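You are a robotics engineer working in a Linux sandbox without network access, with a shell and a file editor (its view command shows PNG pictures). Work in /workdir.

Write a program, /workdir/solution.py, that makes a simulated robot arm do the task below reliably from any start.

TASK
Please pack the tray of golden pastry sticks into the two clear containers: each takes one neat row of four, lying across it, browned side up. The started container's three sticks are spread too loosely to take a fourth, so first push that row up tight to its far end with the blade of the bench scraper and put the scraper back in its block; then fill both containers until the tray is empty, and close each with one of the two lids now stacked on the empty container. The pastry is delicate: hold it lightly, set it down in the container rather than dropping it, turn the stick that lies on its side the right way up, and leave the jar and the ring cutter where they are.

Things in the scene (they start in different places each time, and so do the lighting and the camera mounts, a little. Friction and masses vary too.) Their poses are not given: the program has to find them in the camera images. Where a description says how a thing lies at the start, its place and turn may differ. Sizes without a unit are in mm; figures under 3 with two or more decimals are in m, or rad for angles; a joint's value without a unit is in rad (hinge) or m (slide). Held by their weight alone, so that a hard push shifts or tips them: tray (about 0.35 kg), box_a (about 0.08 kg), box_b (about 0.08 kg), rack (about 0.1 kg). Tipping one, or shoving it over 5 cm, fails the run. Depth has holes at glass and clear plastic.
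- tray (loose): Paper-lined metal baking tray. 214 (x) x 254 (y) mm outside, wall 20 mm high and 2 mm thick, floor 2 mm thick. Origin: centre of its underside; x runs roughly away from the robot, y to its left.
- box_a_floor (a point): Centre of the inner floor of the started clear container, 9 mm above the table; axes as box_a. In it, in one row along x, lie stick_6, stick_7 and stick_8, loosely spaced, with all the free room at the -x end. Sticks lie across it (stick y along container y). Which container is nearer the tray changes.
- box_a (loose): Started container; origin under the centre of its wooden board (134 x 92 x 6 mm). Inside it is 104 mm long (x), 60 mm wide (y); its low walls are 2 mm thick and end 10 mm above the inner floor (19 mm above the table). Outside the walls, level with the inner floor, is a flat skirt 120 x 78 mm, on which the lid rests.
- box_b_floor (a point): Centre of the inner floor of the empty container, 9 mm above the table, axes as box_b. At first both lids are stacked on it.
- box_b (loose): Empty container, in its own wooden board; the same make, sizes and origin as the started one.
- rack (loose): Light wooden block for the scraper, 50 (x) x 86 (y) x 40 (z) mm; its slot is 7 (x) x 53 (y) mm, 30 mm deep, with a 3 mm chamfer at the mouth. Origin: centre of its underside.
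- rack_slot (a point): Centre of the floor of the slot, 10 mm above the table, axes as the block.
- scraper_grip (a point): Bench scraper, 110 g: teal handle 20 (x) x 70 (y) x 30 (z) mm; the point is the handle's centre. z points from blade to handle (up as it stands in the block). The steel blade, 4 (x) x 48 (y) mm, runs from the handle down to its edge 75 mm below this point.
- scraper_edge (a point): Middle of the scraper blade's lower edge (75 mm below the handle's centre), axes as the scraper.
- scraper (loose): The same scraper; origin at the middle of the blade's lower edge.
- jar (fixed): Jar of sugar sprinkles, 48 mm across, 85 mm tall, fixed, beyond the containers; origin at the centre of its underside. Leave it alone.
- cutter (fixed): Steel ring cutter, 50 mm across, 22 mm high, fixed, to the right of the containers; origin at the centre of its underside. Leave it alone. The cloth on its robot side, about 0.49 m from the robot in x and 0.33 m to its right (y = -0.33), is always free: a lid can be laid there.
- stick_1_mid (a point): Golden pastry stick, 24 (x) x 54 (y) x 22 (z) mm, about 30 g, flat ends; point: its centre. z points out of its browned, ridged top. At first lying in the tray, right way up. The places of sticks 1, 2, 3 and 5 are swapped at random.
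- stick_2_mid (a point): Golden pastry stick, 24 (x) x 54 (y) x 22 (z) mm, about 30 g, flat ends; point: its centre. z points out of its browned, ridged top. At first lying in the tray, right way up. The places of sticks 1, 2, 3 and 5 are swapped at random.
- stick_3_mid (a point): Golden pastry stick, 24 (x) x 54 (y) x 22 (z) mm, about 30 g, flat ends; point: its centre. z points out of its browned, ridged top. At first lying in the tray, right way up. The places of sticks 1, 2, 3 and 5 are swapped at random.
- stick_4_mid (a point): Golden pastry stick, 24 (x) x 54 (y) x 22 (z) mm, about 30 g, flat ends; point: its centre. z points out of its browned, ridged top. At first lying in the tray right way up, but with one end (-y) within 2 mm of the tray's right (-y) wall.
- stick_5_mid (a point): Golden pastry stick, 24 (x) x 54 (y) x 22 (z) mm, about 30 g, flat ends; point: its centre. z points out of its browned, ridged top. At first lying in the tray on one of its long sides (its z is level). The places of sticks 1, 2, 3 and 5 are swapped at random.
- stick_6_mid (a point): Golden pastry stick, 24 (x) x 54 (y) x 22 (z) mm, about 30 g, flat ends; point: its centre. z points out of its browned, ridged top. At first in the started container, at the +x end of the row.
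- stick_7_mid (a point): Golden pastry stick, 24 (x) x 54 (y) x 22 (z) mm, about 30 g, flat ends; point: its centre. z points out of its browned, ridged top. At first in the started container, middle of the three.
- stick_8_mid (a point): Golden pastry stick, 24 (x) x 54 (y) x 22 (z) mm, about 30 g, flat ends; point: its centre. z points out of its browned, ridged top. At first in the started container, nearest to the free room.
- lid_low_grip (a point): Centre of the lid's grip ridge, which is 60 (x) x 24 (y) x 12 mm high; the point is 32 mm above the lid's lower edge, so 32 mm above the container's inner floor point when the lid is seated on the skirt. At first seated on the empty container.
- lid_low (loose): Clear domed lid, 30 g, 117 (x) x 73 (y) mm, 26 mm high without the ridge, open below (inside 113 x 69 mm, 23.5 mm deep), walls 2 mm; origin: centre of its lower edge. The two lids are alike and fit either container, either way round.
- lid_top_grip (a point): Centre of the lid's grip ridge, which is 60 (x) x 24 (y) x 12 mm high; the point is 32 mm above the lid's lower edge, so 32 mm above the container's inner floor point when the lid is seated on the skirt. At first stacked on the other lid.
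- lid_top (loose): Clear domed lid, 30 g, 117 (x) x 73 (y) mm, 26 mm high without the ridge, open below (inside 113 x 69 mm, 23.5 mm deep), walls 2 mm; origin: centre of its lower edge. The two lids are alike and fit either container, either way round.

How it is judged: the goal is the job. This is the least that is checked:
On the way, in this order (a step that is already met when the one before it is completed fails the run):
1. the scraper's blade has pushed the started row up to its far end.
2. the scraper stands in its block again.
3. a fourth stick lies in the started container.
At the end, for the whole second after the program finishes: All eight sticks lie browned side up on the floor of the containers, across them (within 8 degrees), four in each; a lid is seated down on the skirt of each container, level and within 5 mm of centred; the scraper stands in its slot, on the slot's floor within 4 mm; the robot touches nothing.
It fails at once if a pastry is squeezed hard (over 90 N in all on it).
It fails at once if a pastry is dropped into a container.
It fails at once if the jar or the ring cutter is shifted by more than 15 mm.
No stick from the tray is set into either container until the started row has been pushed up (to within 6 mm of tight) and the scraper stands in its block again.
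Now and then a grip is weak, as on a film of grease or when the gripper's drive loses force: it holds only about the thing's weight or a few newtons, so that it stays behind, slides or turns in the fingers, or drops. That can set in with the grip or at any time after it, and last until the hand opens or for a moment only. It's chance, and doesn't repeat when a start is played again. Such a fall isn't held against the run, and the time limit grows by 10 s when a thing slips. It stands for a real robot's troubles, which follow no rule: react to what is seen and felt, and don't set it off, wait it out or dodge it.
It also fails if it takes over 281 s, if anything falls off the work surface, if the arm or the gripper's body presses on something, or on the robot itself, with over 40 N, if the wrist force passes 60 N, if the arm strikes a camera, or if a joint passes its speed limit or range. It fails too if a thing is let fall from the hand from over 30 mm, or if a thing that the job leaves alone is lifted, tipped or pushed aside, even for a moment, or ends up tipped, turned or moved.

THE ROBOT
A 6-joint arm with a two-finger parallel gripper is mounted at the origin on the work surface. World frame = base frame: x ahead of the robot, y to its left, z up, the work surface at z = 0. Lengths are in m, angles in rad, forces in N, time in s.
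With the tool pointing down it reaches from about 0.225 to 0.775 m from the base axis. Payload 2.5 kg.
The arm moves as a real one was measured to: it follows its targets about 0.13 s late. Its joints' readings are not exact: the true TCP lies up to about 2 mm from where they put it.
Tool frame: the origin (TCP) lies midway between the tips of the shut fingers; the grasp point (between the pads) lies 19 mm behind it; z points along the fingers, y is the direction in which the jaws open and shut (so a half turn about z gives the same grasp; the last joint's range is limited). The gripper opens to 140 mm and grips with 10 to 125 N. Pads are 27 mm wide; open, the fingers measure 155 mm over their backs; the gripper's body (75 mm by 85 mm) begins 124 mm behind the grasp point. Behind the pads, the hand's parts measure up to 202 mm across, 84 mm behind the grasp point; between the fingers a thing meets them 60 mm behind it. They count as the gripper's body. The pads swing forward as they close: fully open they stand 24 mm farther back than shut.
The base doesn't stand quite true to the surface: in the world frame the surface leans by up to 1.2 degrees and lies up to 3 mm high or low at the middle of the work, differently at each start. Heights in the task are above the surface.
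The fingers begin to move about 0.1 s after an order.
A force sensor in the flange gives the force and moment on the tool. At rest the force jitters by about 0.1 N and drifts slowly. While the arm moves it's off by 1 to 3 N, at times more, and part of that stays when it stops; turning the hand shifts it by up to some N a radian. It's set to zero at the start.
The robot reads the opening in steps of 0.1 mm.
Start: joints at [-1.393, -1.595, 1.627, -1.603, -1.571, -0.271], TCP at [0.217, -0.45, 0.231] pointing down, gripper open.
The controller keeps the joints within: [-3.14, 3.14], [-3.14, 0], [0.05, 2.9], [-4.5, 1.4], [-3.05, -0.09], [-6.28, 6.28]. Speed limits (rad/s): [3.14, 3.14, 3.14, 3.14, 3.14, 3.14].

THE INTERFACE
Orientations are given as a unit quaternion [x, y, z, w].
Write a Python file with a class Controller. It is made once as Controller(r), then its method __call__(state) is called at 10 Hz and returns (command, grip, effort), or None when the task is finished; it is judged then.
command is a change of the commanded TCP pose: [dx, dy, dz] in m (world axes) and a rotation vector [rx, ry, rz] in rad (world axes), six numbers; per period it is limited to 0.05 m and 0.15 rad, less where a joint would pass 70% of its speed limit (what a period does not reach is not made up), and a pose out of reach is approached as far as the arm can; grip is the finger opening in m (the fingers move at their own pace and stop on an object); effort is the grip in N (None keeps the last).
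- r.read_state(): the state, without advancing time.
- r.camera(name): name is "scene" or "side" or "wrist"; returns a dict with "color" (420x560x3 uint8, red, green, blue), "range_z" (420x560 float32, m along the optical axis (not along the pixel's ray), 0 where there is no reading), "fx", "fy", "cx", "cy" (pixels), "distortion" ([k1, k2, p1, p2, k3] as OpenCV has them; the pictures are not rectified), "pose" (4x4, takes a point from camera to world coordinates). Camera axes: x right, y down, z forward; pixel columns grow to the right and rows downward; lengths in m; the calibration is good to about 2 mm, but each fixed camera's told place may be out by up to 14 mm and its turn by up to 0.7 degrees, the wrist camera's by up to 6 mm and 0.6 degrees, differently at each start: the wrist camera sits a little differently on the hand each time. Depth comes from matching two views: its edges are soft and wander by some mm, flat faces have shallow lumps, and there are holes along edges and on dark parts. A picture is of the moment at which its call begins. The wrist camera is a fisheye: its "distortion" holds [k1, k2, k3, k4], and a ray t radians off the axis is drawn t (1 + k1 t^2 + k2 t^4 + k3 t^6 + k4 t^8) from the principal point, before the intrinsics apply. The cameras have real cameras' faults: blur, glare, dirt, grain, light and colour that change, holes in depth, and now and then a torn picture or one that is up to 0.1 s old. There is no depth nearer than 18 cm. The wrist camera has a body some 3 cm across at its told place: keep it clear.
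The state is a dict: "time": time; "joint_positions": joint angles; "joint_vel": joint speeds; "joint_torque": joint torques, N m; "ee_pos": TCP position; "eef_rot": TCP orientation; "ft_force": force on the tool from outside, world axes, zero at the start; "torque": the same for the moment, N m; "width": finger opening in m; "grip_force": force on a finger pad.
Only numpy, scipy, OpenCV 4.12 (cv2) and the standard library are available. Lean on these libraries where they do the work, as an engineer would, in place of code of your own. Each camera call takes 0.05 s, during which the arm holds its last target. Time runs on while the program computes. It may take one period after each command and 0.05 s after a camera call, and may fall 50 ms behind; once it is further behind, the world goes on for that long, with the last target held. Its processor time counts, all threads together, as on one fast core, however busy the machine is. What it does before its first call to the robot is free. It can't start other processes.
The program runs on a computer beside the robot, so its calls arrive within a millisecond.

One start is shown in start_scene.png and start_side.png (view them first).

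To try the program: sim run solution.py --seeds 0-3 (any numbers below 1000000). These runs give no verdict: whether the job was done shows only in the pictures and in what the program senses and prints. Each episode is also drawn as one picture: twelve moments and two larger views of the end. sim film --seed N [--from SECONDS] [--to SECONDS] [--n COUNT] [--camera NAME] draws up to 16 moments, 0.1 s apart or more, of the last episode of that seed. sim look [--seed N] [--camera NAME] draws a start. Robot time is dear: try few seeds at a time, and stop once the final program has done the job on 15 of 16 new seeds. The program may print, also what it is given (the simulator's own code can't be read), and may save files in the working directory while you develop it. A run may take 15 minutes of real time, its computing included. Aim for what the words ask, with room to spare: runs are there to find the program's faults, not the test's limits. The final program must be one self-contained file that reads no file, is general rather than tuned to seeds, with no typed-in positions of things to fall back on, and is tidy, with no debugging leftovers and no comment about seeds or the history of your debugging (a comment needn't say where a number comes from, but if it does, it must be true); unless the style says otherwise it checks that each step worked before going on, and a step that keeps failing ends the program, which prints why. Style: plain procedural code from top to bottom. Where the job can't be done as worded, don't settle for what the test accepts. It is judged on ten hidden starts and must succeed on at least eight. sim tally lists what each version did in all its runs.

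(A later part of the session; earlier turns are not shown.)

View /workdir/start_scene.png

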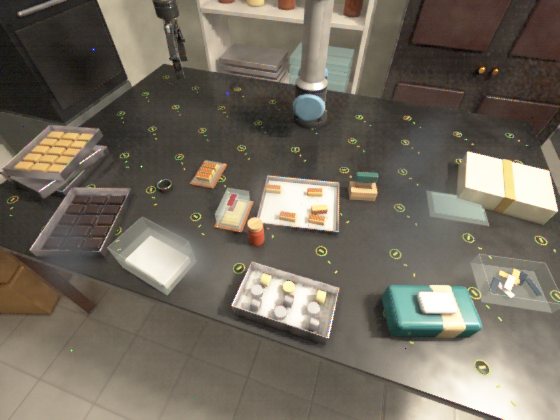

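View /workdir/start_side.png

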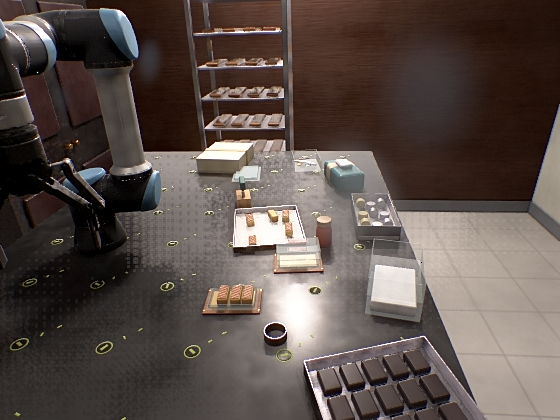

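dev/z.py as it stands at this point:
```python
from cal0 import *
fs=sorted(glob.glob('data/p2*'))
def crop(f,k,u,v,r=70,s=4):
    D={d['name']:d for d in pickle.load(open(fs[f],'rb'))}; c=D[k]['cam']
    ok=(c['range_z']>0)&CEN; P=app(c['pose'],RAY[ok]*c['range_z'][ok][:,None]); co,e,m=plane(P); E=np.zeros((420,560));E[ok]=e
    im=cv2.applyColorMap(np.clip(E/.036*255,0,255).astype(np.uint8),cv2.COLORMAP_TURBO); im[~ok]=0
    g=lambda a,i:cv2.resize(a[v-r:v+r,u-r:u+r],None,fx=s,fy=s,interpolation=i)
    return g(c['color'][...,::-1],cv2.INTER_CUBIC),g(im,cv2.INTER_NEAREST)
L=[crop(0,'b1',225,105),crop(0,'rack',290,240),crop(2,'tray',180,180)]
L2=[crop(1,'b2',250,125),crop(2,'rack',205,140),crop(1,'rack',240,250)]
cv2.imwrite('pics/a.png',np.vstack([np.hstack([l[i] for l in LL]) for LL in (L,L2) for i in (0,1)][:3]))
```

```bash
cd /workdir; cat > solution.py <<'E'
"""Pack the pastry sticks into the two containers and close them.

Everything is measured with the wrist camera, which is first calibrated against the
cloth.  Positions are in the table frame (z = 0 on the surface), in metres and radians.
A hand pose is [x, y, z, yaw, tilt]: the TCP, the heading of the hand's camera side, and
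the lean of the hand towards that side.  A thing's pose is [x, y, yaw].
Functions that move the arm are generators and yield one command per control period.
"""
from itertools import combinations, product
from types import SimpleNamespace

import cv2
import numpy as np
from numpy.linalg import inv, norm
from scipy.ndimage import gaussian_filter1d, uniform_filter1d
from scipy.optimize import least_squares
from scipy.spatial.transform import Rotation

cv2.setNumThreads(1)

# The things: (x, y) sizes and heights.
STICK, STICK_H = (0.024, 0.054), 0.022
TRAY, TRAY_FLOOR, TRAY_RIM = (0.214, 0.254), 0.002, 0.020
BOARD, SKIRT, BOX_OUTSIDE = (0.134, 0.092), (0.120, 0.078), (0.108, 0.064)
BOX_END, BOX_FLOOR, BOX_RIM = 0.052, 0.009, 0.019
LID, LID_H, RIDGE, RIDGE_TOP = (0.117, 0.073), 0.026, (0.060, 0.024), 0.038
RACK, RACK_H, SLOT_FLOOR = (0.050, 0.086), 0.040, 0.010
HANDLE, HANDLE_H, SCRAPER_H, BLADE_THICKNESS = (0.020, 0.070), 0.030, 0.090, 0.004
LID_PARK = (0.49, -0.33)    # the task gives this piece of cloth as free
ROW = 4

# The arm.
PERIOD = 0.1
FAST, RISE, NEAR, CREEP, TOUCH = 0.35, 0.18, 0.06, 0.014, 0.005     # m/s
TURN = 1.3                                                          # rad/s
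STICK_GRIP, LID_GRIP, SCRAPER_GRIP = 12, 15, 25                     # N
CONTACT, BUMP = 3.0, 12.0                                           # N
FLIP = np.pi / 4
WORK_MIDDLE = (0.52, 0.0)
SURVEY = [(0.5, -0.15, -90), (0.5, -0.15, 0), (0.5, -0.15, 90), (0.5, 0.15, 90), (0.5, 0.15, 0)]
SURVEY_Z, LOOK_Z = 0.16, 0.07
TRIES = 5

# The height map.
CELL = 0.002
MAP_ORIGIN, MAP_SHAPE = np.array([0.10, -0.60]), (425, 600)
MAP_XY = MAP_ORIGIN + CELL * np.moveaxis(np.indices(MAP_SHAPE), 0, -1)
IN_REACH = (norm(MAP_XY, axis=-1) > 0.25) & (norm(MAP_XY, axis=-1) < 0.83)


class Setback(Exception):
    """A step went wrong and may be tried again."""


class GiveUp(Exception):
    """The job cannot go on."""


# ------------------------------------------------------------------ geometry

def rigid(rotation, position):
    matrix = np.eye(4)
    matrix[:3, :3], matrix[:3, 3] = rotation.as_matrix(), position
    return matrix


def apply(matrix, points):
    points = np.asarray(points)
    return cv2.transform(points.reshape(-1, 1, 3), matrix[:3]).reshape(points.shape)


def hand_matrix(hand):
    return rigid(Rotation.from_euler("ZYX", [hand[3], hand[4], np.pi]), hand[:3])


def tool_matrix(state):
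    return rigid(Rotation.from_quat(state["eef_rot"]), state["ee_pos"])


def plane_frame(slope_x, slope_y, height):
    return rigid(Rotation.from_rotvec([slope_y, -slope_x, 0]), [0, 0, height])


def turned(xy, yaw):
    c, s = np.cos(yaw), np.sin(yaw)
    return np.asarray(xy) @ np.array([[c, s], [-s, c]])


def outward(pose, xy):
    """Table coordinates of points given in a thing's own axes."""
    return turned(xy, pose[2]) + pose[:2]


def inward(pose, xy):
    """A thing's own coordinates of points given in the table's axes."""
    return turned(np.asarray(xy) - pose[:2], -pose[2])


def alike(yaw, near):
    """Of a heading and its half turns, the one closest to `near`."""
    return near + (yaw - near + np.pi / 2) % np.pi - np.pi / 2


def with_z(xy, z):
    return np.concatenate([xy, np.broadcast_to(z, xy.shape[:-1])[..., None]], axis=-1)


def patch(half_x, half_y, step=0.001):
    """A grid of points that covers a centred rectangle."""
    return np.stack(np.meshgrid(np.arange(-half_x, half_x + step / 2, step),
                                np.arange(-half_y, half_y + step / 2, step), indexing="ij"), axis=-1)


def fit_plane(points, bands):
    """Slopes and height of the plane through most of the points, and which lie on it."""
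    basis = np.c_[points[:, :2], np.ones(len(points))]
    error = points[:, 2] - np.median(points[:, 2])
    for band in bands:
        on = np.abs(error) < band
        plane = np.linalg.lstsq(basis[on], points[on, 2], rcond=None)[0]
        error = points[:, 2] - basis @ plane
    return plane, on


def pad_retreat(width):
    """How far the finger tips stand behind the TCP at this opening."""
    return 0.1 * (1 - np.sqrt(1 - (width / 0.2 - 0.049) ** 2))


def reachable(hand):
    """Whether the arm has this pose well within its elbow and wrist ranges."""
    pointing = hand_matrix(hand)[:3, 2]
    wrist = hand[:3] - 0.344 * pointing
    if norm(wrist[:2]) < 0.22:
        return False
    pan = np.arctan2(wrist[1], wrist[0]) - np.arcsin(0.134 / norm(wrist[:2]))
    sideways = np.array([-np.sin(pan), np.cos(pan), 0])
    link = np.cross(pointing, sideways)
    stretch = norm(wrist - 0.1 * link / norm(link) - 0.134 * sideways - [0, 0, 0.163])
    return 0.25 < stretch < 0.77 and norm(link) > 0.5


# ------------------------------------------------------------------ pictures

def middle_of_three(a, b, c):
    return np.maximum(np.minimum(a, b), np.minimum(np.maximum(a, b), c))


def lens_of(shot):
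    """The fisheye's constants and the ray of each pixel, at unit depth."""
    matrix = np.array([[shot["fx"], 0, shot["cx"]], [0, shot["fy"], shot["cy"]], [0, 0, 1]])
    distortion = np.asarray(shot["distortion"], float)
    pixels = np.moveaxis(np.indices(shot["range_z"].shape)[::-1], 0, -1).astype(float)
    rays = cv2.fisheye.undistortPoints(pixels.reshape(-1, 1, 2), matrix, distortion).reshape(pixels.shape)
    return SimpleNamespace(matrix=matrix, distortion=distortion, rays=with_z(rays, 1.0).astype(np.float32),
                           usable=norm(rays, axis=-1) < 1.5)


def snapshot(bot):
    """The median of three pictures, which drops torn ones and most of the grain."""
    shots = [bot.robot.camera("wrist") for _ in range(3)]
    if bot.lens is None:
        bot.lens = lens_of(shots[0])
    return SimpleNamespace(color=middle_of_three(*(s["color"] for s in shots)),
                           depth=middle_of_three(*(s["range_z"] for s in shots)),
                           told=np.array(shots[-1]["pose"]), tool=tool_matrix(bot.robot.read_state()))


def make_view(bot, shot):
    """A snapshot as colours and table-frame points."""
    camera = inv(bot.table) @ shot.told @ bot.mount_fix
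    in_camera = bot.lens.rays * (shot.depth * np.float32(bot.depth_scale))[..., None]
    in_tool = apply(inv(shot.tool) @ shot.told @ bot.mount_fix, in_camera)
    fingers = (in_tool[..., 2] < 0.008) & (np.abs(in_tool[..., 0]) < 0.025) & (shot.depth > 0)
    fingers = cv2.dilate(fingers.astype(np.uint8), np.ones((7, 7))) > 0
    return SimpleNamespace(lens=bot.lens, camera=camera, color=shot.color.astype(np.float32),
                           points=apply(camera, in_camera), hole=shot.depth == 0, fingers=fingers,
                           valid=(shot.depth > 0) & bot.lens.usable & ~fingers)


def sample(view, image, points):
    """The values of an image where it shows a 2-D array of table-frame points."""
    in_camera = apply(inv(view.camera), points)
    flat = (in_camera[..., :2] / np.maximum(in_camera[..., 2:], 0.01)).reshape(-1, 1, 2)
    pixels = cv2.fisheye.distortPoints(flat, view.lens.matrix, view.lens.distortion)
    pixels = pixels.reshape(points.shape[:-1] + (2,)).astype(np.float32)
    return cv2.remap(np.asarray(image, np.float32), pixels, None, cv2.INTER_LINEAR)


def warmth(view):
    return view.color[..., 0] - view.color[..., 2]


def redness(view):
    return view.color[..., 0] - view.color[..., 1]


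def blobs(mask, least):
    """The connected parts of a mask that have at least so many cells, as masks."""
    count, labels, stats, _ = cv2.connectedComponentsWithStats(mask.astype(np.uint8), connectivity=4)
    return [labels == i for i in range(1, count) if stats[i, cv2.CC_STAT_AREA] >= least]


def opened(mask, cells):
    return cv2.morphologyEx(mask.astype(np.uint8), cv2.MORPH_OPEN, np.ones((cells, cells))) > 0


def as_rectangle(xy, size):
    """The pose of the rectangle around some points, and how far its sides are from `size`."""
    centre, sides, angle = cv2.minAreaRect(np.float32(xy * 1000))
    sides, yaw = np.array(sides) / 1000, np.radians(angle)
    if (sides[0] > sides[1]) != (size[0] > size[1]):
        sides, yaw = sides[::-1], yaw + np.pi / 2
    return np.r_[np.array(centre) / 1000, alike(yaw, 0)], np.abs(sides - size).max()


def fit_rectangle(view, image, pose, z, size, search=0.004):
    """Refine a level rectangle's pose on the edges of an image that is brighter inside it.

    Returns the pose and the share of the outline that agrees with it.
    """
    half, offsets = np.array(size) / 2, np.arange(-search, search + 1e-6, 0.00025)
    stations, normals = [], []
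    for axis, sign in product((0, 1), (-1, 1)):
        normal, along = sign * np.eye(2)[axis], np.eye(2)[1 - axis]
        length = half[1 - axis] - 0.006
        for s in np.linspace(-length, length, max(3, int(length / 0.003))):
            stations.append(normal * half + s * along)
            normals.append(normal)
    stations, normals = np.array(stations), np.array(normals)
    tangents = turned(normals, np.pi / 2)
    probes = (stations[:, None, None] + np.linspace(-0.003, 0.003, 7)[:, None, None] * tangents[:, None, None]
              + offsets[:, None] * normals[:, None, None])
    model = np.c_[normals, -(stations * tangents).sum(axis=1), np.ones(len(normals))]
    pose = np.array(pose, float)
    for _ in range(3):
        values = sample(view, image, with_z(outward(pose, probes.reshape(-1, len(offsets), 2)), z))
        fall = -gaussian_filter1d(values.reshape(probes.shape[:3]).mean(axis=1), 3, axis=1, order=1, mode="nearest")
        edge, strength = offsets[fall.argmax(axis=1)], fall.max(axis=1)
        sharp = strength > max(0.25 * np.percentile(strength, 75), 1e-6)
        weight = sharp * 1.0
        for scale in (0.002, 0.001, 0.0007, 0.0005, 0.0005):
            shift = np.linalg.lstsq(model * weight[:, None], edge * weight, rcond=None)[0]
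            error = edge - model @ shift
            weight = sharp / (1 + (error / scale) ** 2)
        pose = np.r_[outward(pose, shift[:2]), pose[2] + shift[2]]
    return pose, np.mean(sharp & (np.abs(error) < 0.001))


def best_match(image, xy, kernel, radius, yaws):
    """The pose at which a turned kernel scores highest on a map whose cells lie at `xy`."""
    grid, best = patch(radius, radius, CELL), (-np.inf, None)
    for yaw in yaws:
        score = cv2.filter2D(np.float32(image), -1, np.float32(kernel(turned(grid, -yaw))),
                             borderType=cv2.BORDER_CONSTANT)
        cell = np.unravel_index(score.argmax(), score.shape)
        if score[cell] > best[0]:
            best = score[cell], np.r_[xy[cell], yaw]
    return best


def inside(xy, size, grow=0.0):
    """1 within a centred rectangle and 0 outside it, with an edge one map cell wide."""
    return np.clip((np.array(size) / 2 + grow - np.abs(xy)).min(axis=-1) / CELL + 0.5, 0, 1)


# ------------------------------------------------------------------ the height map

def cells_of(xy):
    index = np.rint((np.asarray(xy) - MAP_ORIGIN) / CELL).astype(int)
    return np.clip(index[..., 0], 0, MAP_SHAPE[0] - 1), np.clip(index[..., 1], 0, MAP_SHAPE[1] - 1)


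def heights_seen(view):
    """The highest point that a view shows in each map cell, -1 where it shows none."""
    points = view.points[view.valid & (view.points[..., 2] < 0.15)]
    heights = np.full(MAP_SHAPE, -1, np.float32)
    np.maximum.at(heights, cells_of(points[:, :2]), points[:, 2])
    return np.where(heights > -1, heights, cv2.dilate(heights, np.ones((3, 3))))


def footprint(pose, size, grow=0.0):
    corners = outward(pose, (np.array(size) / 2 + grow) * [(1, 1), (1, -1), (-1, -1), (-1, 1)])
    polygon = np.int32(np.rint((corners - MAP_ORIGIN)[:, ::-1] / CELL * 16))
    return cv2.fillConvexPoly(np.zeros(MAP_SHAPE, np.uint8), polygon, 1, shift=4) > 0


def height_map(bot, without=None, sticks=True):
    """The heights of all that is on the table, as last seen."""
    blocks = [(bot.rack.pose, RACK, RACK_H)]
    for box in bot.boxes:
        blocks += [(box.pose, BOARD, BOX_FLOOR), (box.pose, BOX_OUTSIDE, BOX_RIM)]
    things = bot.lids + [bot.scraper] + (bot.loose + [s for box in bot.boxes for s in box.row]) * sticks
    blocks += [(t.pose, t.size, t.top) for t in things if t is not without and t is not bot.held]
    heights = bot.fixed.copy()
    heights[footprint(bot.tray, TRAY, 0.001)] = TRAY_RIM
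    heights[footprint(bot.tray, TRAY, -0.004)] = TRAY_FLOOR
    for pose, size, top in blocks:
        np.maximum(heights, top, out=heights, where=footprint(pose, size))
    return heights


def hand_points(width):
    """Points on the hand, in tool axes, that can meet things below it."""
    inner, back = width / 2, pad_retreat(width)
    slices = [(s, 0.0135, inner, inner + 0.008) for s in np.arange(0, 0.036, 0.003) + back]
    slices += [(s, 0.016, inner, inner + 0.022) for s in np.arange(0.036, 0.066, 0.006) + back]
    slices += [(s, 0.022, 0, min(inner + 0.06, 0.103)) for s in np.arange(0.07, 0.14, 0.01)]
    slices += [(s, 0.045, 0, 0.065) for s in np.arange(0.14, 0.36, 0.02)]
    points = [(x, side * y, -behind) for behind, half, near, far in slices for side in (-1, 1)
              for x in np.linspace(-half, half, 9) for y in np.linspace(near, far, 6)]
    camera = product((0.06, 0.083, 0.106), (0.0, 0.025, 0.05), (-0.2, -0.222, -0.245))
    return np.array(points + list(camera))


def clearance(heights, hand, width):
    """How far the hand could sink from this pose before it met something."""
    points = apply(hand_matrix(hand), hand_points(width))
    return (points[:, 2] - heights[cells_of(points[:, :2])]).min()


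def free_spot(heights, near, radius, within=IN_REACH):
    """The place closest to `near` with a clear circle around it, or else the roomiest."""
    room = cv2.distanceTransform(np.uint8(heights < 0.005), cv2.DIST_L2, 5) * CELL * within
    cost = norm(MAP_XY - near, axis=-1) + 100 * np.maximum(radius - room, 0)
    return MAP_XY[np.unravel_index(cost.argmin(), MAP_SHAPE)]


# ------------------------------------------------------------------ finding the things

def find_box(view, near=None):
    """An open container, by the hole that its clear skirt leaves in the depth picture."""
    centre = view.camera[:2, 3] if near is None else near[:2]
    grid = centre + (patch(0.3, 0.3, CELL) if near is None else patch(0.13, 0.13, CELL))
    holes = sample(view, view.hole, with_z(grid, BOX_FLOOR)) > 0.5
    found = [as_rectangle(grid[blob], SKIRT) for blob in blobs(opened(holes, 3), 200)]
    pose, misfit = min(found, key=lambda f: f[1], default=(None, np.inf))
    if misfit > 0.007:
        if near is None:
            return None, 0
        pose = near
    return fit_rectangle(view, view.hole, pose, BOX_FLOOR, SKIRT)


def find_lids(view):
    """The lids, by their ridges: islands of depth in the hole that the clear plastic leaves."""
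    lids = []
    for blob in blobs(opened(~view.hole, 3), 200):
        if blob.sum() > 4000 or not view.valid[blob].all():
            continue
        points = view.points[blob]
        plane, _ = fit_plane(points, (0.02, 0.004, 0.003))
        top = plane @ np.r_[points[:, :2].mean(axis=0), 1]
        rays = points - view.camera[:3, 3]
        xy = view.camera[:2, 3] + rays[:, :2] * (top - view.camera[2, 3]) / rays[:, 2:]
        pose, misfit = as_rectangle(xy, RIDGE)
        if misfit < 0.008 and 0.03 < top < 0.09 and redness(view)[blob].mean() > 15:
            pose, _ = fit_rectangle(view, ~view.hole, pose, top, RIDGE)
            lids.append(SimpleNamespace(pose=pose, size=LID, top=top, slope=norm(plane[:2])))
    return lids


def find_scraper(view, near):
    """The scraper, by its teal handle."""
    teal = view.valid & (redness(view) < -0.12 * view.color[..., 1]) & (warmth(view) < -0.06 * view.color[..., 1])
    teal &= (view.points[..., 2] > 0.012) & (norm(view.points[..., :2] - near[:2], axis=-1) < 0.15)
    for blob in blobs(opened(teal, 3), 300):
        points = view.points[blob]
        top = np.percentile(points[:, 2], 70)
        pose, misfit = as_rectangle(points[points[:, 2] > top - 0.006, :2], HANDLE)
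        if misfit < 0.014:
            pose, _ = fit_rectangle(view, -redness(view), pose, top - 0.002, HANDLE)
            return SimpleNamespace(pose=pose, size=HANDLE, top=top)
    return None


def browning(view, points):
    """The hue at some points: about 0.3 on golden pastry and 0.6 on the browned top."""
    red, green, blue = sample(view, view.color, points).mean(axis=(0, 1))
    return (red - green) / max(red - blue, 1)


def stick_kernel(xy):
    return 1.4 * inside(xy, STICK) - 0.4 * inside(xy, STICK, 0.004)


def measure_stick(view, pose):
    """A stick's exact pose, the height and slope of its upper face, and whether that is browned."""
    near = view.points[view.valid & (np.abs(view.points[..., 0] - pose[0]) < 0.03)
                       & (np.abs(view.points[..., 1] - pose[1]) < 0.03)]
    local = inward(pose, near[:, :2])
    face = with_z(local, near[:, 2])[inside(local, STICK, -0.005) > 0.5]
    if len(face) < 30:
        return None
    plane, _ = fit_plane(face, (0.02, 0.004, 0.003))
    top, slope = plane[2], norm(plane[:2])
    hue = browning(view, with_z(outward(pose, patch(0.007, 0.02)), top))
    browned = hue > 0.44
    if slope < 0.15:
        outline = redness(view) if browned else np.where(view.hole, 0, view.points[..., 2])
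        refined, agreement = fit_rectangle(view, outline, pose, top, STICK, 0.003)
        if agreement > 0.5:
            pose = refined
    return SimpleNamespace(pose=pose, size=STICK, top=top, slope=slope, browned=browned, hue=hue)


def find_sticks(bot, view, radius):
    """The sticks around the point below the camera: stick-sized plateaus above all else."""
    window = tuple(slice(low, high) for low, high in zip(cells_of(view.camera[:2, 3] - radius),
                                                         cells_of(view.camera[:2, 3] + radius)))
    xy, heights = MAP_XY[window], heights_seen(view)[window]
    others = height_map(bot, sticks=False)[window]
    others = np.where(others > 0.021, 1.0, others - 0.001).astype(np.float32)
    plateau = (heights > 0.017) & (heights > cv2.dilate(others, np.ones((3, 3))) + 0.002) & (heights < 0.075)
    sticks = []
    for blob in blobs(opened(plateau, 3), 120):
        rows, columns = np.nonzero(blob)
        crop = np.s_[rows.min():rows.max() + 1, columns.min():columns.max() + 1]
        left = blob[crop]
        while left.sum() > 120:
            _, pose = best_match(left, xy[crop], stick_kernel, 0.036, np.radians(np.arange(-90, 90, 4)))
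            covered = inside(inward(pose, xy[crop]), STICK) > 0.5
            stick = measure_stick(view, pose) if (left & covered).sum() > 190 else None
            if stick is None:
                break
            sticks.append(stick)
            left = left & (inside(inward(stick.pose, xy[crop]), STICK) < 0.5)
    return sticks


def in_full_sight(view, xy, radius):
    """Whether a stick here would be near the middle of the view and clear of the fingers."""
    x, y, z = apply(inv(view.camera), np.r_[xy, STICK_H])
    return norm(xy - view.camera[:2, 3]) < radius and y / z < -0.06


def note_sticks(bot, view, radius=0.13):
    """Bring the list of sticks that are not yet packed up to date from a view."""
    packed = [stick for box in bot.boxes for stick in box.row]
    seen = [stick for stick in find_sticks(bot, view, radius + 0.04)
            if in_full_sight(view, stick.pose[:2], radius)
            and all(norm(stick.pose[:2] - p.pose[:2]) > 0.012 or stick.top > p.top + 0.008 for p in packed)]
    bot.loose = seen + [stick for stick in bot.loose if not in_full_sight(view, stick.pose[:2], radius - 0.005)
                        and all(norm(stick.pose[:2] - s.pose[:2]) > 0.015 for s in seen)]


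def find_layout(bot, views):
    """Find every thing in the survey, and keep the rest of the table as fixed heights."""
    maps = np.sort([heights_seen(view) for view in views], axis=0)
    count = (maps > -1).sum(axis=0)
    heights = np.take_along_axis(maps, (len(views) - 1 - count // 2)[None], axis=0)[0].clip(0)

    def rim_kernel(xy):
        return inside(xy, TRAY, 0.002) - inside(xy, TRAY, -0.004)

    rim = (heights > 0.008) & (heights < 0.023) & IN_REACH
    rim &= ~opened(rim, 7)
    _, tray = best_match(rim, MAP_XY, rim_kernel, 0.17, np.radians(np.arange(-90, 90, 3)))
    score, bot.tray = best_match(rim, MAP_XY, rim_kernel, 0.17, tray[2] + np.radians(np.arange(-2, 2.1, 0.5)))
    if score < 0.3 * rim_kernel(patch(0.17, 0.17, CELL)).sum():
        raise GiveUp("the tray is not to be seen")

    standing = SLOT_FLOOR + SCRAPER_H
    tall = opened((np.abs(heights - standing) < 0.009) & IN_REACH, 3)
    pose, misfit = min((as_rectangle(MAP_XY[blob], HANDLE) for blob in blobs(tall, 100)),
                       key=lambda f: f[1], default=(None, np.inf))
    if misfit > 0.015:
        raise GiveUp("the scraper is not to be seen")
    bot.rack, bot.scraper = SimpleNamespace(pose=pose), SimpleNamespace(pose=pose, size=HANDLE, top=standing)

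    stacks = [lid for view in views for lid in find_lids(view)
              if abs(lid.top - (BOX_FLOOR + LID_H + RIDGE_TOP)) < 0.008]
    started, agreement = max((find_box(view) for view in views), key=lambda f: f[1])
    if not stacks or agreement < 0.5:
        raise GiveUp("the two containers are not to be seen")
    top_lid = min(stacks, key=lambda lid: norm(lid.pose[:2] - np.median([s.pose[:2] for s in stacks], axis=0)))
    bot.lids = [top_lid, SimpleNamespace(pose=top_lid.pose, size=LID, top=BOX_FLOOR + RIDGE_TOP)]
    # The started container's x axis points away from its free room.
    row = footprint(started, BOX_OUTSIDE) & (heights > BOX_RIM + 0.005)
    if inward(started, MAP_XY[row])[:, 0].mean() < 0:
        started[2] -= np.copysign(np.pi, started[2])
    bot.boxes = [SimpleNamespace(pose=started, row=[]), SimpleNamespace(pose=top_lid.pose, row=[])]

    for pose, size in ((bot.tray, TRAY), (bot.rack.pose, RACK), (started, BOARD), (top_lid.pose, BOARD)):
        heights[footprint(pose, size, 0.012)] = 0
    bot.fixed = cv2.dilate(heights * opened(heights > 0.006, 2), np.ones((3, 3)))
    for view in views:
        note_sticks(bot, view, 0.22)


# ------------------------------------------------------------------ calibration

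def cloth_picture(bot, shot):
    """The bare cloth of one snapshot: its plane, some of its points, and its pattern on the map."""
    view = make_view(bot, shot)
    low = view.valid & (np.abs(view.points[..., 2]) < 0.03)
    points = view.points[low][::40]
    plane, on = fit_plane(points, (0.03, 0.008, 0.004, 0.002, 0.002))
    points = apply(inv(view.camera), points[on][::6])
    height = apply(inv(plane_frame(*plane)), view.points)[..., 2]
    bare = cv2.medianBlur(np.uint8(low & (np.abs(height) < 0.004)), 5)
    view.camera = inv(plane_frame(*plane)) @ view.camera
    grid = with_z(MAP_XY, 0.0)
    gray = sample(view, view.color[..., :2].mean(axis=-1), grid)
    usable = (sample(view, bare, grid) > 0.99) & (norm(MAP_XY - view.camera[:2, 3], axis=-1) < view.camera[2, 3])
    return SimpleNamespace(told=shot.told, camera=view.camera, plane=plane, points=points,
                           pattern=cv2.GaussianBlur(gray, (0, 0), 0.8) - cv2.GaussianBlur(gray, (0, 0), 4),
                           usable=cv2.erode(np.uint8(usable), np.ones((19, 19)), borderValue=0) > 0)


def matched_marks(first, second):
    """Marks on the cloth that two pictures both show, as points in each camera's axes."""
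    half, slide, pairs = 9, 11, []
    energy = cv2.GaussianBlur(first.pattern ** 2, (0, 0), 4)
    peaks = (energy == cv2.dilate(energy, np.ones((15, 15)))) & first.usable & second.usable
    for i, j in np.argwhere(peaks):
        mark = cv2.getRectSubPix(first.pattern, (2 * half + 1,) * 2, (float(j), float(i)))
        area = cv2.getRectSubPix(second.pattern, (2 * (half + slide) + 1,) * 2, (float(j), float(i)))
        score = cv2.matchTemplate(area, mark, cv2.TM_CCOEFF_NORMED)
        u, v = np.unravel_index(score.argmax(), score.shape)
        if score[u, v] > 0.8 and 0 < min(u, v) and max(u, v) < 2 * slide:
            fine = [(a - c) / (2 * (a - 2 * b + c)) for a, b, c in (score[u - 1:u + 2, v], score[u, v - 1:v + 2])]
            moved = MAP_XY[i, j] + (np.array([u, v]) - slide + fine) * CELL
            pairs.append([apply(inv(first.camera), np.r_[MAP_XY[i, j], 0]), apply(inv(second.camera), np.r_[moved, 0])])
    return np.array(pairs)


def calibrate(bot, shots):
    """Solve for the camera's true mount, its depth scale and the table's plane.

    They are right when all snapshots agree on where the cloth and its marks are.  The
    mount's offset along the fingers cannot be seen this way; touch_table() measures it.
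    """
    pictures = [cloth_picture(bot, shot) for shot in shots]
    matches = [(i, j, matched_marks(pictures[i], pictures[j])) for i, j in combinations(range(len(shots)), 2)]
    matches = [match for match in matches if len(match[2])]
    if sum(len(match[2]) for match in matches) < 12:
        raise GiveUp("too few marks on the cloth to calibrate the camera")

    def on_cloth(camera, points):
        rays = points @ camera[:3, :3].T
        return camera[:2, 3] - rays[:, :2] * camera[2, 3] / rays[:, 2:]

    def residuals(x):
        mount_fix = rigid(Rotation.from_rotvec(x[3:6]), x[:3])
        cameras = [inv(plane_frame(*x[7:])) @ picture.told @ mount_fix for picture in pictures]
        marks = [(on_cloth(cameras[i], pairs[:, 0]) - on_cloth(cameras[j], pairs[:, 1])).ravel() / 0.0004
                 for i, j, pairs in matches]
        depths = [apply(camera, np.float64(picture.points) * (1 + x[6]))[:, 2] / 0.003
                  for camera, picture in zip(cameras, pictures)]
        return np.concatenate(marks + depths + [x[:7] / 0.01])

    x = least_squares(residuals, np.r_[np.zeros(7), pictures[0].plane], loss="soft_l1", x_scale=0.001).x
    bot.mount_fix = rigid(Rotation.from_rotvec(x[3:6]), x[:3])
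    bot.depth_scale, bot.table = 1 + x[6], plane_frame(*x[7:])
    bot.hand[:3] = apply(inv(bot.table), bot.target[:3, 3])


def touch_table(bot):
    """Touch the cloth with the shut fingers, and correct all heights by what is felt."""
    spot = free_spot(height_map(bot), WORK_MIDDLE, 0.05)
    bot.width = 0
    yield from travel(bot, [*spot, 0.012, bot.hand[3], 0])
    felt = yield from feel_down(bot, [(-0.012, TOUCH)])
    if felt is None:
        raise GiveUp("the table is not where the camera shows it")
    bot.table = bot.table @ plane_frame(0, 0, felt)
    bot.mount_fix = inv(bot.told_mount) @ plane_frame(0, 0, -felt) @ bot.told_mount @ bot.mount_fix
    bot.hand[2] -= felt


def survey(bot):
    shots = []
    bot.width = 0
    for x, y, yaw in SURVEY:
        yield from glide(bot, [([x, y, SURVEY_Z, np.radians(yaw), 0], FAST)])
        yield from settle(bot)
        shots.append(snapshot(bot))
    bot.told_mount = inv(shots[-1].tool) @ shots[-1].told
    calibrate(bot, shots)
    find_layout(bot, [make_view(bot, shot) for shot in shots])
    yield from touch_table(bot)


# ------------------------------------------------------------------ moving

def step(bot, hand):
    """Command a hand pose for one period, and check that what is held is still there."""
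    target = bot.table @ hand_matrix(hand)
    turn = Rotation.from_matrix(target[:3, :3] @ bot.target[:3, :3].T).as_rotvec()
    command = np.r_[target[:3, 3] - bot.target[:3, 3], turn]
    bot.hand, bot.target = np.array(hand, float), target
    yield command, bot.width, bot.effort
    if bot.held is not None and bot.state["width"] < bot.held_width - 0.005:
        bot.held, bot.lost_at = None, position(bot)[:2]
        raise Setback("it slipped out of the fingers")


def position(bot):
    return apply(inv(bot.table), np.array(bot.state["ee_pos"], float))


def wait(bot, periods):
    for _ in range(periods):
        yield from step(bot, bot.hand)


def settle(bot):
    """Wait for the arm to catch up, and make up any motion that it left out."""
    for _ in range(3):
        yield from wait(bot, 2)
        for _ in range(8):
            if np.abs(bot.state["joint_vel"]).max() < 0.006:
                break
            yield from wait(bot, 1)
        actual = tool_matrix(bot.state)
        if np.abs(actual - bot.target)[:3, 3].max() < 0.0007 and np.abs(actual - bot.target).max() < 0.005:
            return
        bot.target = actual
    raise Setback("the arm does not reach its target")


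def glide(bot, legs):
    """Follow straight legs, each a hand pose and a speed, with rounded corners; stop on a bump."""
    poses, times = [bot.hand], [0.0]
    for pose, speed in legs:
        change = np.array(pose) - poses[-1]
        times.append(times[-1] + max(norm(change[:3]) / speed, norm(change[3:]) / TURN, 0.001))
        poses.append(np.array(pose, float))
    ticks = np.linspace(0, times[-1], int(np.ceil(times[-1] / PERIOD)) + 1)
    path = np.array([np.interp(ticks, times, column) for column in np.array(poses).T]).T
    path = uniform_filter1d(np.vstack([path, path[-1]]), 3, axis=0, mode="nearest")
    force = np.array(bot.state["ft_force"])
    for index, pose in enumerate(path):
        yield from step(bot, pose)
        if norm(bot.state["ft_force"] - force) > BUMP:
            for earlier in path[max(index - 4, 0):index][::-1]:
                yield from step(bot, earlier)
            raise Setback("the hand bumped into something")


def travel_height(bot, start, end):
    """The height at which the hand and its load clear all between two places."""
    corridor = np.zeros(MAP_SHAPE, np.uint8)
    ends = [tuple(int(c) for c in cells_of(xy[:2]))[::-1] for xy in (start, end)]
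    cv2.line(corridor, *ends, 1, int((max(bot.width, bot.state["width"], 0.11) + 0.04) / CELL))
    leaning = max(abs(start[4]), abs(end[4])) > 0.1
    return height_map(bot)[corridor > 0].max() + bot.hang * (bot.held is not None) + 0.02 + 0.025 * leaning


def travel(bot, goal, stay_high=False):
    """Go up, across and down to a hand pose (or stay above it if it is not clear), and settle."""
    start, goal = bot.hand, np.array(goal, float)
    safe = travel_height(bot, start, goal)
    if stay_high:
        goal[2] = max(goal[2], travel_height(bot, goal, goal))
    above_start, above_goal = start.copy(), goal.copy()
    above_start[2], above_goal[2] = max(start[2], safe), max(goal[2], safe)
    yield from glide(bot, [(above_start, RISE), (above_goal, FAST), (goal, RISE)])
    yield from settle(bot)


def shifted(hand, dz):
    return np.array(hand, float) + [0, 0, dz, 0, 0]


def feel_down(bot, stages):
    """Sink through stages of (height, speed) until contact; return its height, or None."""
    rest = bot.state["ft_force"][2]
    for height, speed in stages:
        while bot.hand[2] > height + 1e-6:
            yield from step(bot, shifted(bot.hand, -min(speed * PERIOD, bot.hand[2] - height)))
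            push = bot.state["ft_force"][2] - rest
            if push > CONTACT:
                felt = position(bot)[2] + min(push / 30000, 0.001)
                yield from step(bot, shifted(bot.hand, felt - bot.hand[2]))
                return felt
    return None


def look_from_above(bot, xy, yaw, z=LOOK_Z):
    """Put the camera straight over a place and take a view."""
    offset = hand_matrix([0, 0, 0, yaw, 0]) @ bot.told_mount[:, 3]
    yield from travel(bot, [*(xy[:2] - offset[:2]), z, yaw, 0], stay_high=True)
    return make_view(bot, snapshot(bot))


def pick(bot, thing, hand, span, opening, effort, depth, hang):
    """Grip a thing that is `span` wide; the finger tips go `depth` below its top."""
    bot.width, bot.effort = opening, effort
    yield from travel(bot, shifted(hand, depth + 0.004))
    while abs(bot.state["width"] - opening) > 0.002:
        yield from wait(bot, 1)
    if (yield from feel_down(bot, [(hand[2] + depth - 0.008, CREEP), (hand[2], NEAR / 2)])) is not None:
        raise Setback("the fingers came down on something")
    yield from wait(bot, 1)
    while bot.width > span - 0.015:
        bot.width = max(bot.width - 0.008, 0)
        yield from wait(bot, 1)
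    yield from wait(bot, 2)
    if abs(bot.state["width"] - span) > 0.008:
        raise Setback("the fingers did not close on it as they should")
    bot.held, bot.held_width, bot.hang = thing, bot.state["width"], hang
    yield from glide(bot, [(shifted(hand, 0.012), NEAR)])


def release(bot, gap=0.008):
    bot.held, bot.width = None, bot.state["width"] + gap
    yield from wait(bot, 3)
    yield from glide(bot, [(shifted(bot.hand, 0.012), NEAR)])


def set_down(bot, hand):
    """Set what is held down on open ground, where `hand` should just bring it into contact."""
    yield from travel(bot, shifted(hand, 0.012))
    yield from feel_down(bot, [(hand[2] + 0.002, CREEP), (hand[2] - 0.012, TOUCH)])
    yield from release(bot)


def persist(bot, what, action, *arguments):
    """Run a step until it works, and give up if it keeps failing."""
    for _ in range(TRIES):
        try:
            return (yield from action(bot, *arguments))
        except Setback as setback:
            print(f"{bot.state['time']:.0f} s, {what}: {setback}")
            reason = setback
    raise GiveUp(f"{what} keeps failing: {reason}")


# ------------------------------------------------------------------ the containers

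def slack(box, stick, index):
    """How far a stick lies short of its place in a tight row."""
    return BOX_END - (index + 0.5) * STICK[0] - inward(box.pose, stick.pose[:2])[0]


def lies_well(box, stick):
    x, y = inward(box.pose, stick.pose[:2])
    return (stick.browned and abs(x) < BOX_END and abs(y) < 0.005 and stick.slope < 0.1
            and abs(stick.top - BOX_FLOOR - STICK_H) < 0.003
            and abs(alike(stick.pose[2], box.pose[2]) - box.pose[2]) < np.radians(6))


def inspect_box(bot, box, yaw):
    """Measure an open container and the row in it, far end first."""
    view = yield from look_from_above(bot, box.pose, yaw)
    pose, agreement = find_box(view, box.pose)
    if agreement < 0.5:
        raise Setback("the container is not where it was")
    box.pose, box.row = np.r_[pose[:2], alike(pose[2], box.pose[2])], []
    note_sticks(bot, view)
    box.row = sorted((s for s in bot.loose if lies_well(box, s)), key=lambda s: slack(box, s, 0))
    bot.loose = [s for s in bot.loose if not lies_well(box, s)]


# ------------------------------------------------------------------ the scraper

def inspect_rack(bot):
    """Measure the block and, unless it is in the hand, the scraper."""
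    yaw = alike(bot.rack.pose[2] + np.pi / 2, np.pi / 2)
    view = yield from look_from_above(bot, bot.rack.pose, yaw, 0.12)
    pose, _ = fit_rectangle(view, warmth(view), bot.rack.pose, RACK_H, RACK, 0.012)
    pose, agreement = fit_rectangle(view, warmth(view), pose, RACK_H, RACK)
    if agreement < 0.45:
        raise Setback("the scraper's block is not where it was")
    bot.rack.pose = pose
    if bot.held is None:
        bot.scraper = find_scraper(view, pose) or bot.scraper


def scraper_stands(bot):
    return (abs(bot.scraper.top - SLOT_FLOOR - SCRAPER_H) < 0.004
            and norm(bot.scraper.pose[:2] - bot.rack.pose[:2]) < 0.012)


def take_scraper(bot):
    """Grip the handle over the middle of the slot, which also stands the blade upright."""
    yield from inspect_rack(bot)
    if not scraper_stands(bot):
        raise Setback("the scraper is not in its block")
    along = inward(bot.rack.pose, bot.scraper.pose[:2])[1]
    depth = HANDLE_H - 0.003
    hang = SCRAPER_H - depth
    hand = [*outward(bot.rack.pose, [0, along]), SLOT_FLOOR + hang, alike(bot.rack.pose[2] + np.pi / 2, bot.hand[3]), 0]
    yield from pick(bot, bot.scraper, hand, HANDLE[0], 0.052, SCRAPER_GRIP, depth, hang)


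def push_row(bot, box):
    """Lower the blade into the free room and push the row up to the far end."""
    yaw = alike(box.pose[2] + np.pi / 2, bot.hand[3])
    row_start = inward(box.pose, box.row[-1].pose[:2])[0] - STICK[0] / 2
    floor = BOX_FLOOR + bot.hang
    yield from travel(bot, [*outward(box.pose, [(row_start - BOX_END) / 2, 0]), floor + STICK_H + 0.006, yaw, 0])
    felt = yield from feel_down(bot, [(floor + 0.013, NEAR / 2), (floor + 0.002, CREEP), (floor - 0.004, TOUCH)])
    if felt is None:
        raise Setback("the blade did not find the container's floor")
    bot.hang = felt - BOX_FLOOR
    end = BOX_END - len(box.row) * STICK[0] - BLADE_THICKNESS / 2 + 0.001
    pushed = [*outward(box.pose, [end, 0]), felt + 0.0025, yaw, 0]
    backed = [*outward(box.pose, [end - 0.005, 0]), felt + 0.0025, yaw, 0]
    yield from glide(bot, [(shifted(bot.hand, 0.0025), CREEP), (pushed, CREEP)])
    yield from wait(bot, 2)
    yield from glide(bot, [(backed, NEAR)])


def tighten_row(bot, box):
    if bot.held is None:
        yield from take_scraper(bot)
    for _ in range(TRIES):
        yield from inspect_box(bot, box, alike(box.pose[2] + np.pi / 2, bot.hand[3]))
        if len(box.row) != ROW - 1:
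            raise Setback(f"the started container shows a row of {len(box.row)}")
        if slack(box, box.row[-1], ROW - 2) < 0.002:
            return
        yield from push_row(bot, box)
    raise GiveUp("the started row does not close up")


def return_scraper(bot):
    yield from inspect_rack(bot)
    if bot.held is not None:
        floor = SLOT_FLOOR + bot.hang
        mouth = RACK_H + bot.hang
        yield from travel(bot, [*bot.rack.pose[:2], mouth + 0.005, alike(bot.rack.pose[2] + np.pi / 2, bot.hand[3]), 0])
        felt = yield from feel_down(bot, [(mouth - 0.005, CREEP), (floor + 0.004, NEAR / 2), (floor - 0.004, TOUCH)])
        if felt is not None and felt > mouth - 0.008:
            raise Setback("the blade missed the slot")
        yield from release(bot, 0.03)
        yield from inspect_rack(bot)
    if not scraper_stands(bot):
        raise Setback("the scraper does not stand in its block")


# ------------------------------------------------------------------ the sticks

def upright_grips(bot, stick, yaw):
    """The grips from above that have room, by the ends first: (hand, span, opening)."""
    heights, depth = height_map(bot, without=stick), 0.009
    by_ends = alike(stick.pose[2], yaw)
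    across = alike(stick.pose[2] + np.pi / 2, yaw + np.pi / 2)
    grips = []
    # By the ends the pads sit off centre, so that they do not stand out towards the row.
    for heading, offset, span in [(by_ends, -0.002, STICK[1])] + [(across, o, STICK[0]) for o in (0, 0.01, -0.01)]:
        xy = stick.pose[:2] + turned([offset, 0], heading)
        hand = np.r_[xy, stick.top - depth - pad_retreat(span), heading, 0]
        if reachable(hand) and min(clearance(heights, hand, span + gap) for gap in (0.014, 0.016)) > 0.001:
            grips.append(SimpleNamespace(hand=hand, span=span, offset=offset, depth=depth))
    return grips


def pick_stick(bot, stick, grip):
    hang = grip.hand[2] - (stick.top - (STICK_H if stick.browned else STICK[0]))
    yield from pick(bot, stick, grip.hand, grip.span, grip.span + 0.014, STICK_GRIP, grip.depth, hang)
    bot.loose = [s for s in bot.loose if s is not stick]


def lay_in_tray(bot, stick, hand):
    """Set the held stick down in the tray, and remember where."""
    yield from set_down(bot, hand)
    stick.pose, stick.top, stick.slope = np.r_[hand[:2], hand[3]], TRAY_FLOOR + STICK[0], 0
    bot.loose.append(stick)


def tray_spot(bot, stick):
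    return free_spot(height_map(bot, without=stick), bot.tray[:2], 0.07, footprint(bot.tray, TRAY))


def leaning_hands(heights, centre, towards):
    """Hand poses that grip a stick's ends while leaning in the direction `towards`, if there is room."""
    hands = []
    for heading, tilt in ((towards, FLIP), (towards + np.pi, -FLIP)):
        hand = np.r_[centre, (heading + np.pi) % (2 * np.pi) - np.pi, tilt]
        if (reachable(hand) and reachable(shifted(hand, 0.1))
                and min(clearance(heights, hand, STICK[1] + gap) for gap in (0, 0.016)) > 0.0005):
            hands.append(hand)
    return hands


def turn_over(bot, stick):
    """Give a stick a quarter turn about its length: grip it leaning one way, lay it leaning the other."""
    heading = alike(stick.pose[2], bot.hand[3])
    facing_us = np.r_[stick.pose[:2], heading + np.pi]
    view = yield from look_from_above(bot, outward(facing_us, [0.11, 0]), heading)
    face = patch(0.006, 0.018)
    face = with_z(outward(facing_us, np.stack([np.full(face.shape[:2], STICK_H / 2), face[..., 1]], axis=-1)),
                  stick.top - STICK[0] / 2 + face[..., 0])
    browned_side = heading + np.pi if browning(view, face) > 0.44 else heading
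    stick.side_hue = browning(view, face)

    heights, spot = height_map(bot, without=stick), tray_spot(bot, stick)
    centre = np.r_[stick.pose[:2], stick.top - STICK[0] / 2 + 0.001]
    landing = np.r_[spot, TRAY_FLOOR + STICK_H / 2 + 0.001]
    grips = leaning_hands(heights, centre, browned_side) if stick.slope < 0.1 else []
    lays = [hand for towards in np.radians(np.arange(0, 360, 15)) for hand in leaning_hands(heights, landing, towards)]
    plans = [(grip, lay) for grip in grips for lay in lays if grip[4] != lay[4]]
    if plans:
        grip, lay = min(plans, key=lambda p: abs(p[0][3] - bot.hand[3]) + abs(p[1][3] - p[0][3]) + abs(p[1][3]))
        yield from pick(bot, stick, grip, STICK[1], STICK[1] + 0.014, STICK_GRIP, 0.022, STICK[0])
        bot.loose = [s for s in bot.loose if s is not stick]
        yield from lay_in_tray(bot, stick, lay)
        return
    # There is no room to lean here, so first move it to where there is.
    if not lays:
        raise GiveUp("there is no room to turn a stick over")
    swings = [(hand[3] + np.pi * (hand[4] < 0) - browned_side + np.pi) % (2 * np.pi) - np.pi for hand in lays]
    yield from move_aside(bot, stick, np.median([s for s in swings if abs(s - min(swings, key=abs)) < 0.6]))


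def move_aside(bot, stick, swing=None):
    """Move a stick to a roomy part of the tray, turning it by `swing`, or else to lie across the tray."""
    grips = upright_grips(bot, stick, 0)
    if not grips:
        raise Setback("there is no room for the fingers around a stick")
    if swing is None:
        swing = alike(bot.tray[2], stick.pose[2]) - stick.pose[2]
    yaw = stick.pose[2] + swing
    yield from pick_stick(bot, stick, grips[0])
    yield from lay_in_tray(bot, stick, [*tray_spot(bot, stick), TRAY_FLOOR + bot.hang, grips[0].hand[3] + swing, 0])
    stick.pose[2] = yaw


def pack(bot, box, stick, grip):
    """Lower a stick into the container clear of the row, slide it up to the row and set it down."""
    index = len(box.row)
    row_start = inward(box.pose, box.row[-1].pose[:2])[0] - STICK[0] / 2 if box.row else BOX_END
    entry = max(row_start - STICK[0] / 2 - 0.005, (row_start - BOX_END) / 2)
    place = max(entry, BOX_END - (index + 0.5) * STICK[0] - 0.0005 * (index + 1)) if index < ROW - 1 else entry + 0.001
    yaw = box.pose[2] + (grip.span < STICK[1]) * np.pi / 2

    def hand_at(x, height):
        return [*(outward(box.pose, [x, 0]) + turned([grip.offset, 0], yaw)), BOX_FLOOR + bot.hang + height, yaw, 0]

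    yield from pick_stick(bot, stick, grip)
    yield from travel(bot, hand_at(entry, STICK_H + 0.005))
    floor = BOX_FLOOR + bot.hang
    felt = yield from feel_down(bot, [(floor + 0.013, NEAR / 2), (floor + 0.002, CREEP)])
    if felt is not None and felt > floor + 0.007:
        raise Setback("the stick came down on something")
    yield from glide(bot, [(hand_at(place, 0.002 if felt is None else felt - floor + 0.001), CREEP)])
    if (yield from feel_down(bot, [(floor - 0.004, TOUCH)])) is None:
        raise Setback("the stick did not reach the container's floor")
    yield from release(bot)


def search_for_sticks(bot):
    """Look over the table until all the sticks are accounted for."""
    places = [bot.lost_at, bot.tray] + [box.pose for box in bot.boxes]
    for place in places:
        if len(bot.loose) + sum(len(box.row) for box in bot.boxes) >= ROW * len(bot.boxes):
            return
        if place is not None:
            view = yield from look_from_above(bot, place[:2] - [0.03, 0], 0, SURVEY_Z)
            note_sticks(bot, view, 0.22)


def in_the_way(box, stick):
    return inside(inward(box.pose, stick.pose[:2]), BOARD, 0.015) > 0


def fits_straight_in(bot, box, stick):
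    """The grip with which a stick can go into the container as it lies, if there is one."""
    if not stick.browned or stick.slope > 0.1:
        return None
    grips = [grip for grip in upright_grips(bot, stick, box.pose[2]) if grip.span == STICK[1] or not box.row]
    return grips[0] if grips else None


def next_stick(bot, box):
    """Look closely at the stick to handle next: one that is in the way, or the least trouble."""
    def trouble(stick):
        grip = fits_straight_in(bot, box, stick)
        return (not in_the_way(box, stick), -stick.top if in_the_way(box, stick) else 0, grip is None,
                not stick.browned, grip.span if grip else 0, norm(stick.pose[:2] - box.pose[:2]))

    yield from search_for_sticks(bot)
    if not bot.loose:
        raise Setback("no stick is to be seen")
    place = min(bot.loose, key=trouble).pose
    view = yield from look_from_above(bot, place, alike(place[2], box.pose[2]))
    note_sticks(bot, view)
    stick = min(bot.loose, key=lambda s: norm(s.pose[:2] - place[:2]), default=None)
    if stick is None or norm(stick.pose[:2] - place[:2]) > 0.04:
        raise Setback("a stick is not where it was")
    return stick


def add_stick(bot, box):
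    """Bring one more stick into the container; return at once if it is full."""
    if bot.held is not None:
        yield from lay_in_tray(bot, bot.held, [*tray_spot(bot, None), TRAY_FLOOR + bot.hang, *bot.hand[3:]])
    yield from inspect_box(bot, box, box.pose[2])
    if len(box.row) == ROW and not any(in_the_way(box, stick) for stick in bot.loose):
        return True
    # A stick that lies too far from the row would leave no room for the last one.
    while 0 < len(box.row) < ROW and slack(box, box.row[-1], len(box.row) - 1) > 0.0045:
        bot.loose.append(box.row.pop())
    for _ in range(2 * TRIES):
        stick = yield from next_stick(bot, box)
        grip = fits_straight_in(bot, box, stick)
        others_in_box = any(in_the_way(box, s) for s in bot.loose if s is not stick)
        if grip is not None and len(box.row) < ROW and not others_in_box:
            yield from pack(bot, box, stick, grip)
            return False
        if in_the_way(box, stick):
            yield from move_aside(bot, stick)
            return False
        yield from (move_aside if stick.browned else turn_over)(bot, stick)
    raise GiveUp("a stick cannot be brought to lie browned side up")


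def fill(bot, box):
    for _ in range(ROW + 2 * TRIES):
        if (yield from persist(bot, "packing a stick", add_stick, box)):
            return
    raise GiveUp("the container does not get its row of four")


# ------------------------------------------------------------------ the lids

def inspect_lid(bot, lid):
    """Measure a lid where it was last seen or lost; of stacked lids only the upper one shows."""
    others = [other for other in bot.lids if other is not lid]
    for z in (LOOK_Z, SURVEY_Z):
        view = yield from look_from_above(bot, lid.pose, alike(lid.pose[2], 0), z)
        seen = [found for found in find_lids(view)
                if all(norm(found.pose[:2] - o.pose[:2]) > 0.02 or abs(found.top - o.top) > 0.01 for o in others)]
        if seen:
            found = min(seen, key=lambda found: norm(found.pose[:2] - lid.pose[:2]))
            lid.pose, lid.top, lid.slope = found.pose, found.top, found.slope
            return
    raise Setback("a lid is not to be seen")


def pick_lid(bot, lid):
    depth = 0.009
    hand = [*lid.pose[:2], lid.top - depth, alike(lid.pose[2], 0), 0]
    yield from pick(bot, lid, hand, RIDGE[1], RIDGE[1] + 0.02, LID_GRIP, depth, RIDGE_TOP - depth)


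def lay_lid_aside(bot, lid):
    spot = free_spot(height_map(bot), LID_PARK, 0.08)
    yield from set_down(bot, [*spot, bot.hang, 0, 0])
    lid.pose, lid.top = np.r_[spot, 0], RIDGE_TOP


def uncover(bot, lid, box):
    if bot.held is None:
        yield from inspect_lid(bot, lid)
        if norm(lid.pose[:2] - box.pose[:2]) > 0.13 and lid.top < RIDGE_TOP + 0.004:
            return
        yield from pick_lid(bot, lid)
    yield from lay_lid_aside(bot, lid)


def seated(lid, box):
    return (norm(lid.pose[:2] - box.pose[:2]) < 0.004 and lid.slope < 0.06
            and abs(lid.top - BOX_FLOOR - RIDGE_TOP) < 0.0025)


def cover(bot, lid, box):
    if bot.held is not None:
        yield from lay_lid_aside(bot, lid)
        yield from inspect_box(bot, box, box.pose[2])
    yield from inspect_lid(bot, lid)
    if seated(lid, box):
        return
    yield from pick_lid(bot, lid)
    skirt = BOX_FLOOR + bot.hang
    yield from travel(bot, [*box.pose[:2], skirt + STICK_H + 0.005, alike(box.pose[2], 0), 0])
    felt = yield from feel_down(bot, [(skirt + 0.012, 1.5 * CREEP), (skirt + 0.002, 0.7 * CREEP), (skirt - 0.004, TOUCH)])
    if felt is None or felt > skirt + 0.007:
        raise Setback("the lid did not go down onto the skirt")
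    yield from release(bot)
    lid.pose, lid.top = box.pose, BOX_FLOOR + RIDGE_TOP
    yield from inspect_lid(bot, lid)
    if not seated(lid, box):
        raise Setback("the lid is not seated")


# ------------------------------------------------------------------ the job

def job(bot):
    try:
        yield from survey(bot)
        (started, empty), (top_lid, low_lid) = bot.boxes, bot.lids
        yield from persist(bot, "pushing the row up", tighten_row, started)
        yield from persist(bot, "putting the scraper back", return_scraper)
        yield from fill(bot, started)
        yield from persist(bot, "closing the started container", cover, top_lid, started)
        yield from persist(bot, "taking the second lid off", uncover, low_lid, empty)
        yield from fill(bot, empty)
        yield from persist(bot, "closing the second container", cover, low_lid, empty)
        print(f"Both containers are packed and closed after {bot.state['time']:.0f} s.")
    except (Setback, GiveUp) as reason:
        print(f"Stopped after {bot.state['time']:.0f} s: {reason}.")


class Controller:
    def __init__(self, r):
        state = r.read_state()
        tool = tool_matrix(state)
        self.bot = SimpleNamespace(
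            robot=r, state=state, target=tool, hand=np.r_[tool[:3, 3], np.arctan2(tool[1, 0], tool[0, 0]), 0],
            width=state["width"], effort=STICK_GRIP, held=None, held_width=0, hang=0, lost_at=None,
            lens=None, table=np.eye(4), mount_fix=np.eye(4), depth_scale=1.0, loose=[])
        self.commands = job(self.bot)

    def __call__(self, state):
        self.bot.state = state
        return next(self.commands, None)
E
cat > dev/off1.py <<'E'
import sys,pickle,glob,time; sys.path.insert(0,'/workdir')
from solution import *
np.set_printoptions(precision=2,suppress=True,linewidth=150)
def P(p): return np.r_[p[:2]*1e3,np.degrees(p[2])]
ims=[]
for f in sorted(glob.glob('data/p2*')):
    D={d['name']:d for d in pickle.load(open(f,'rb'))}; print(f)
    sh={k:SimpleNamespace(color=d['cam']['color'],depth=d['cam']['range_z'],told=d['cam']['pose'],tool=tool_matrix(d['st'])) for k,d in D.items()}
    bot=SimpleNamespace(lens=lens_of(D['c0']['cam']),table=np.eye(4),mount_fix=np.eye(4),depth_scale=1.,loose=[],held=None,hand=np.zeros(5),target=np.eye(4))
    shots=[sh[k] for k in ['c-90','c0','c90','d90','d0']]
    t=time.process_time(); calibrate(bot,shots); t1=time.process_time()
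    views=[make_view(bot,s) for s in shots]; find_layout(bot,views); t2=time.process_time()
    print('times',t1-t,t2-t1,bot.mount_fix[:3,3]*1e3,bot.depth_scale,'tray',P(bot.tray),'rack',P(bot.rack.pose),[P(b.pose) for b in bot.boxes])
    for s in bot.loose: print('  ',P(s.pose),'%.1f %.2f %.2f'%(s.top*1e3,s.slope,s.hue))
    for k in ['c-90','c0','c90','b1','b2','tray']:
        v=make_view(bot,sh[k]); p,a=find_box(v,bot.boxes[0].pose); q,b=fit_rectangle(v,warmth(v),p,.006,BOARD)
        print(k,P(p),'%.2f'%a,P(q),'%.2f'%b,[(P(l.pose),round(l.top*1e3,1),P(fit_rectangle(v,redness(v),l.pose,l.top,RIDGE)[0])) for l in find_lids(v)])
    H=height_map(bot); ims.append(cv2.applyColorMap(np.uint8(np.clip(H/.1,0,1)**.6*255),cv2.COLORMAP_TURBO)[::-1,::-1])
cv2.imwrite('pics/a.png',np.vstack([np.hstack(ims[:2]),np.hstack(ims[2:])]))
E
OPENBLAS_NUM_THREADS=1 python3 dev/off1.py
```

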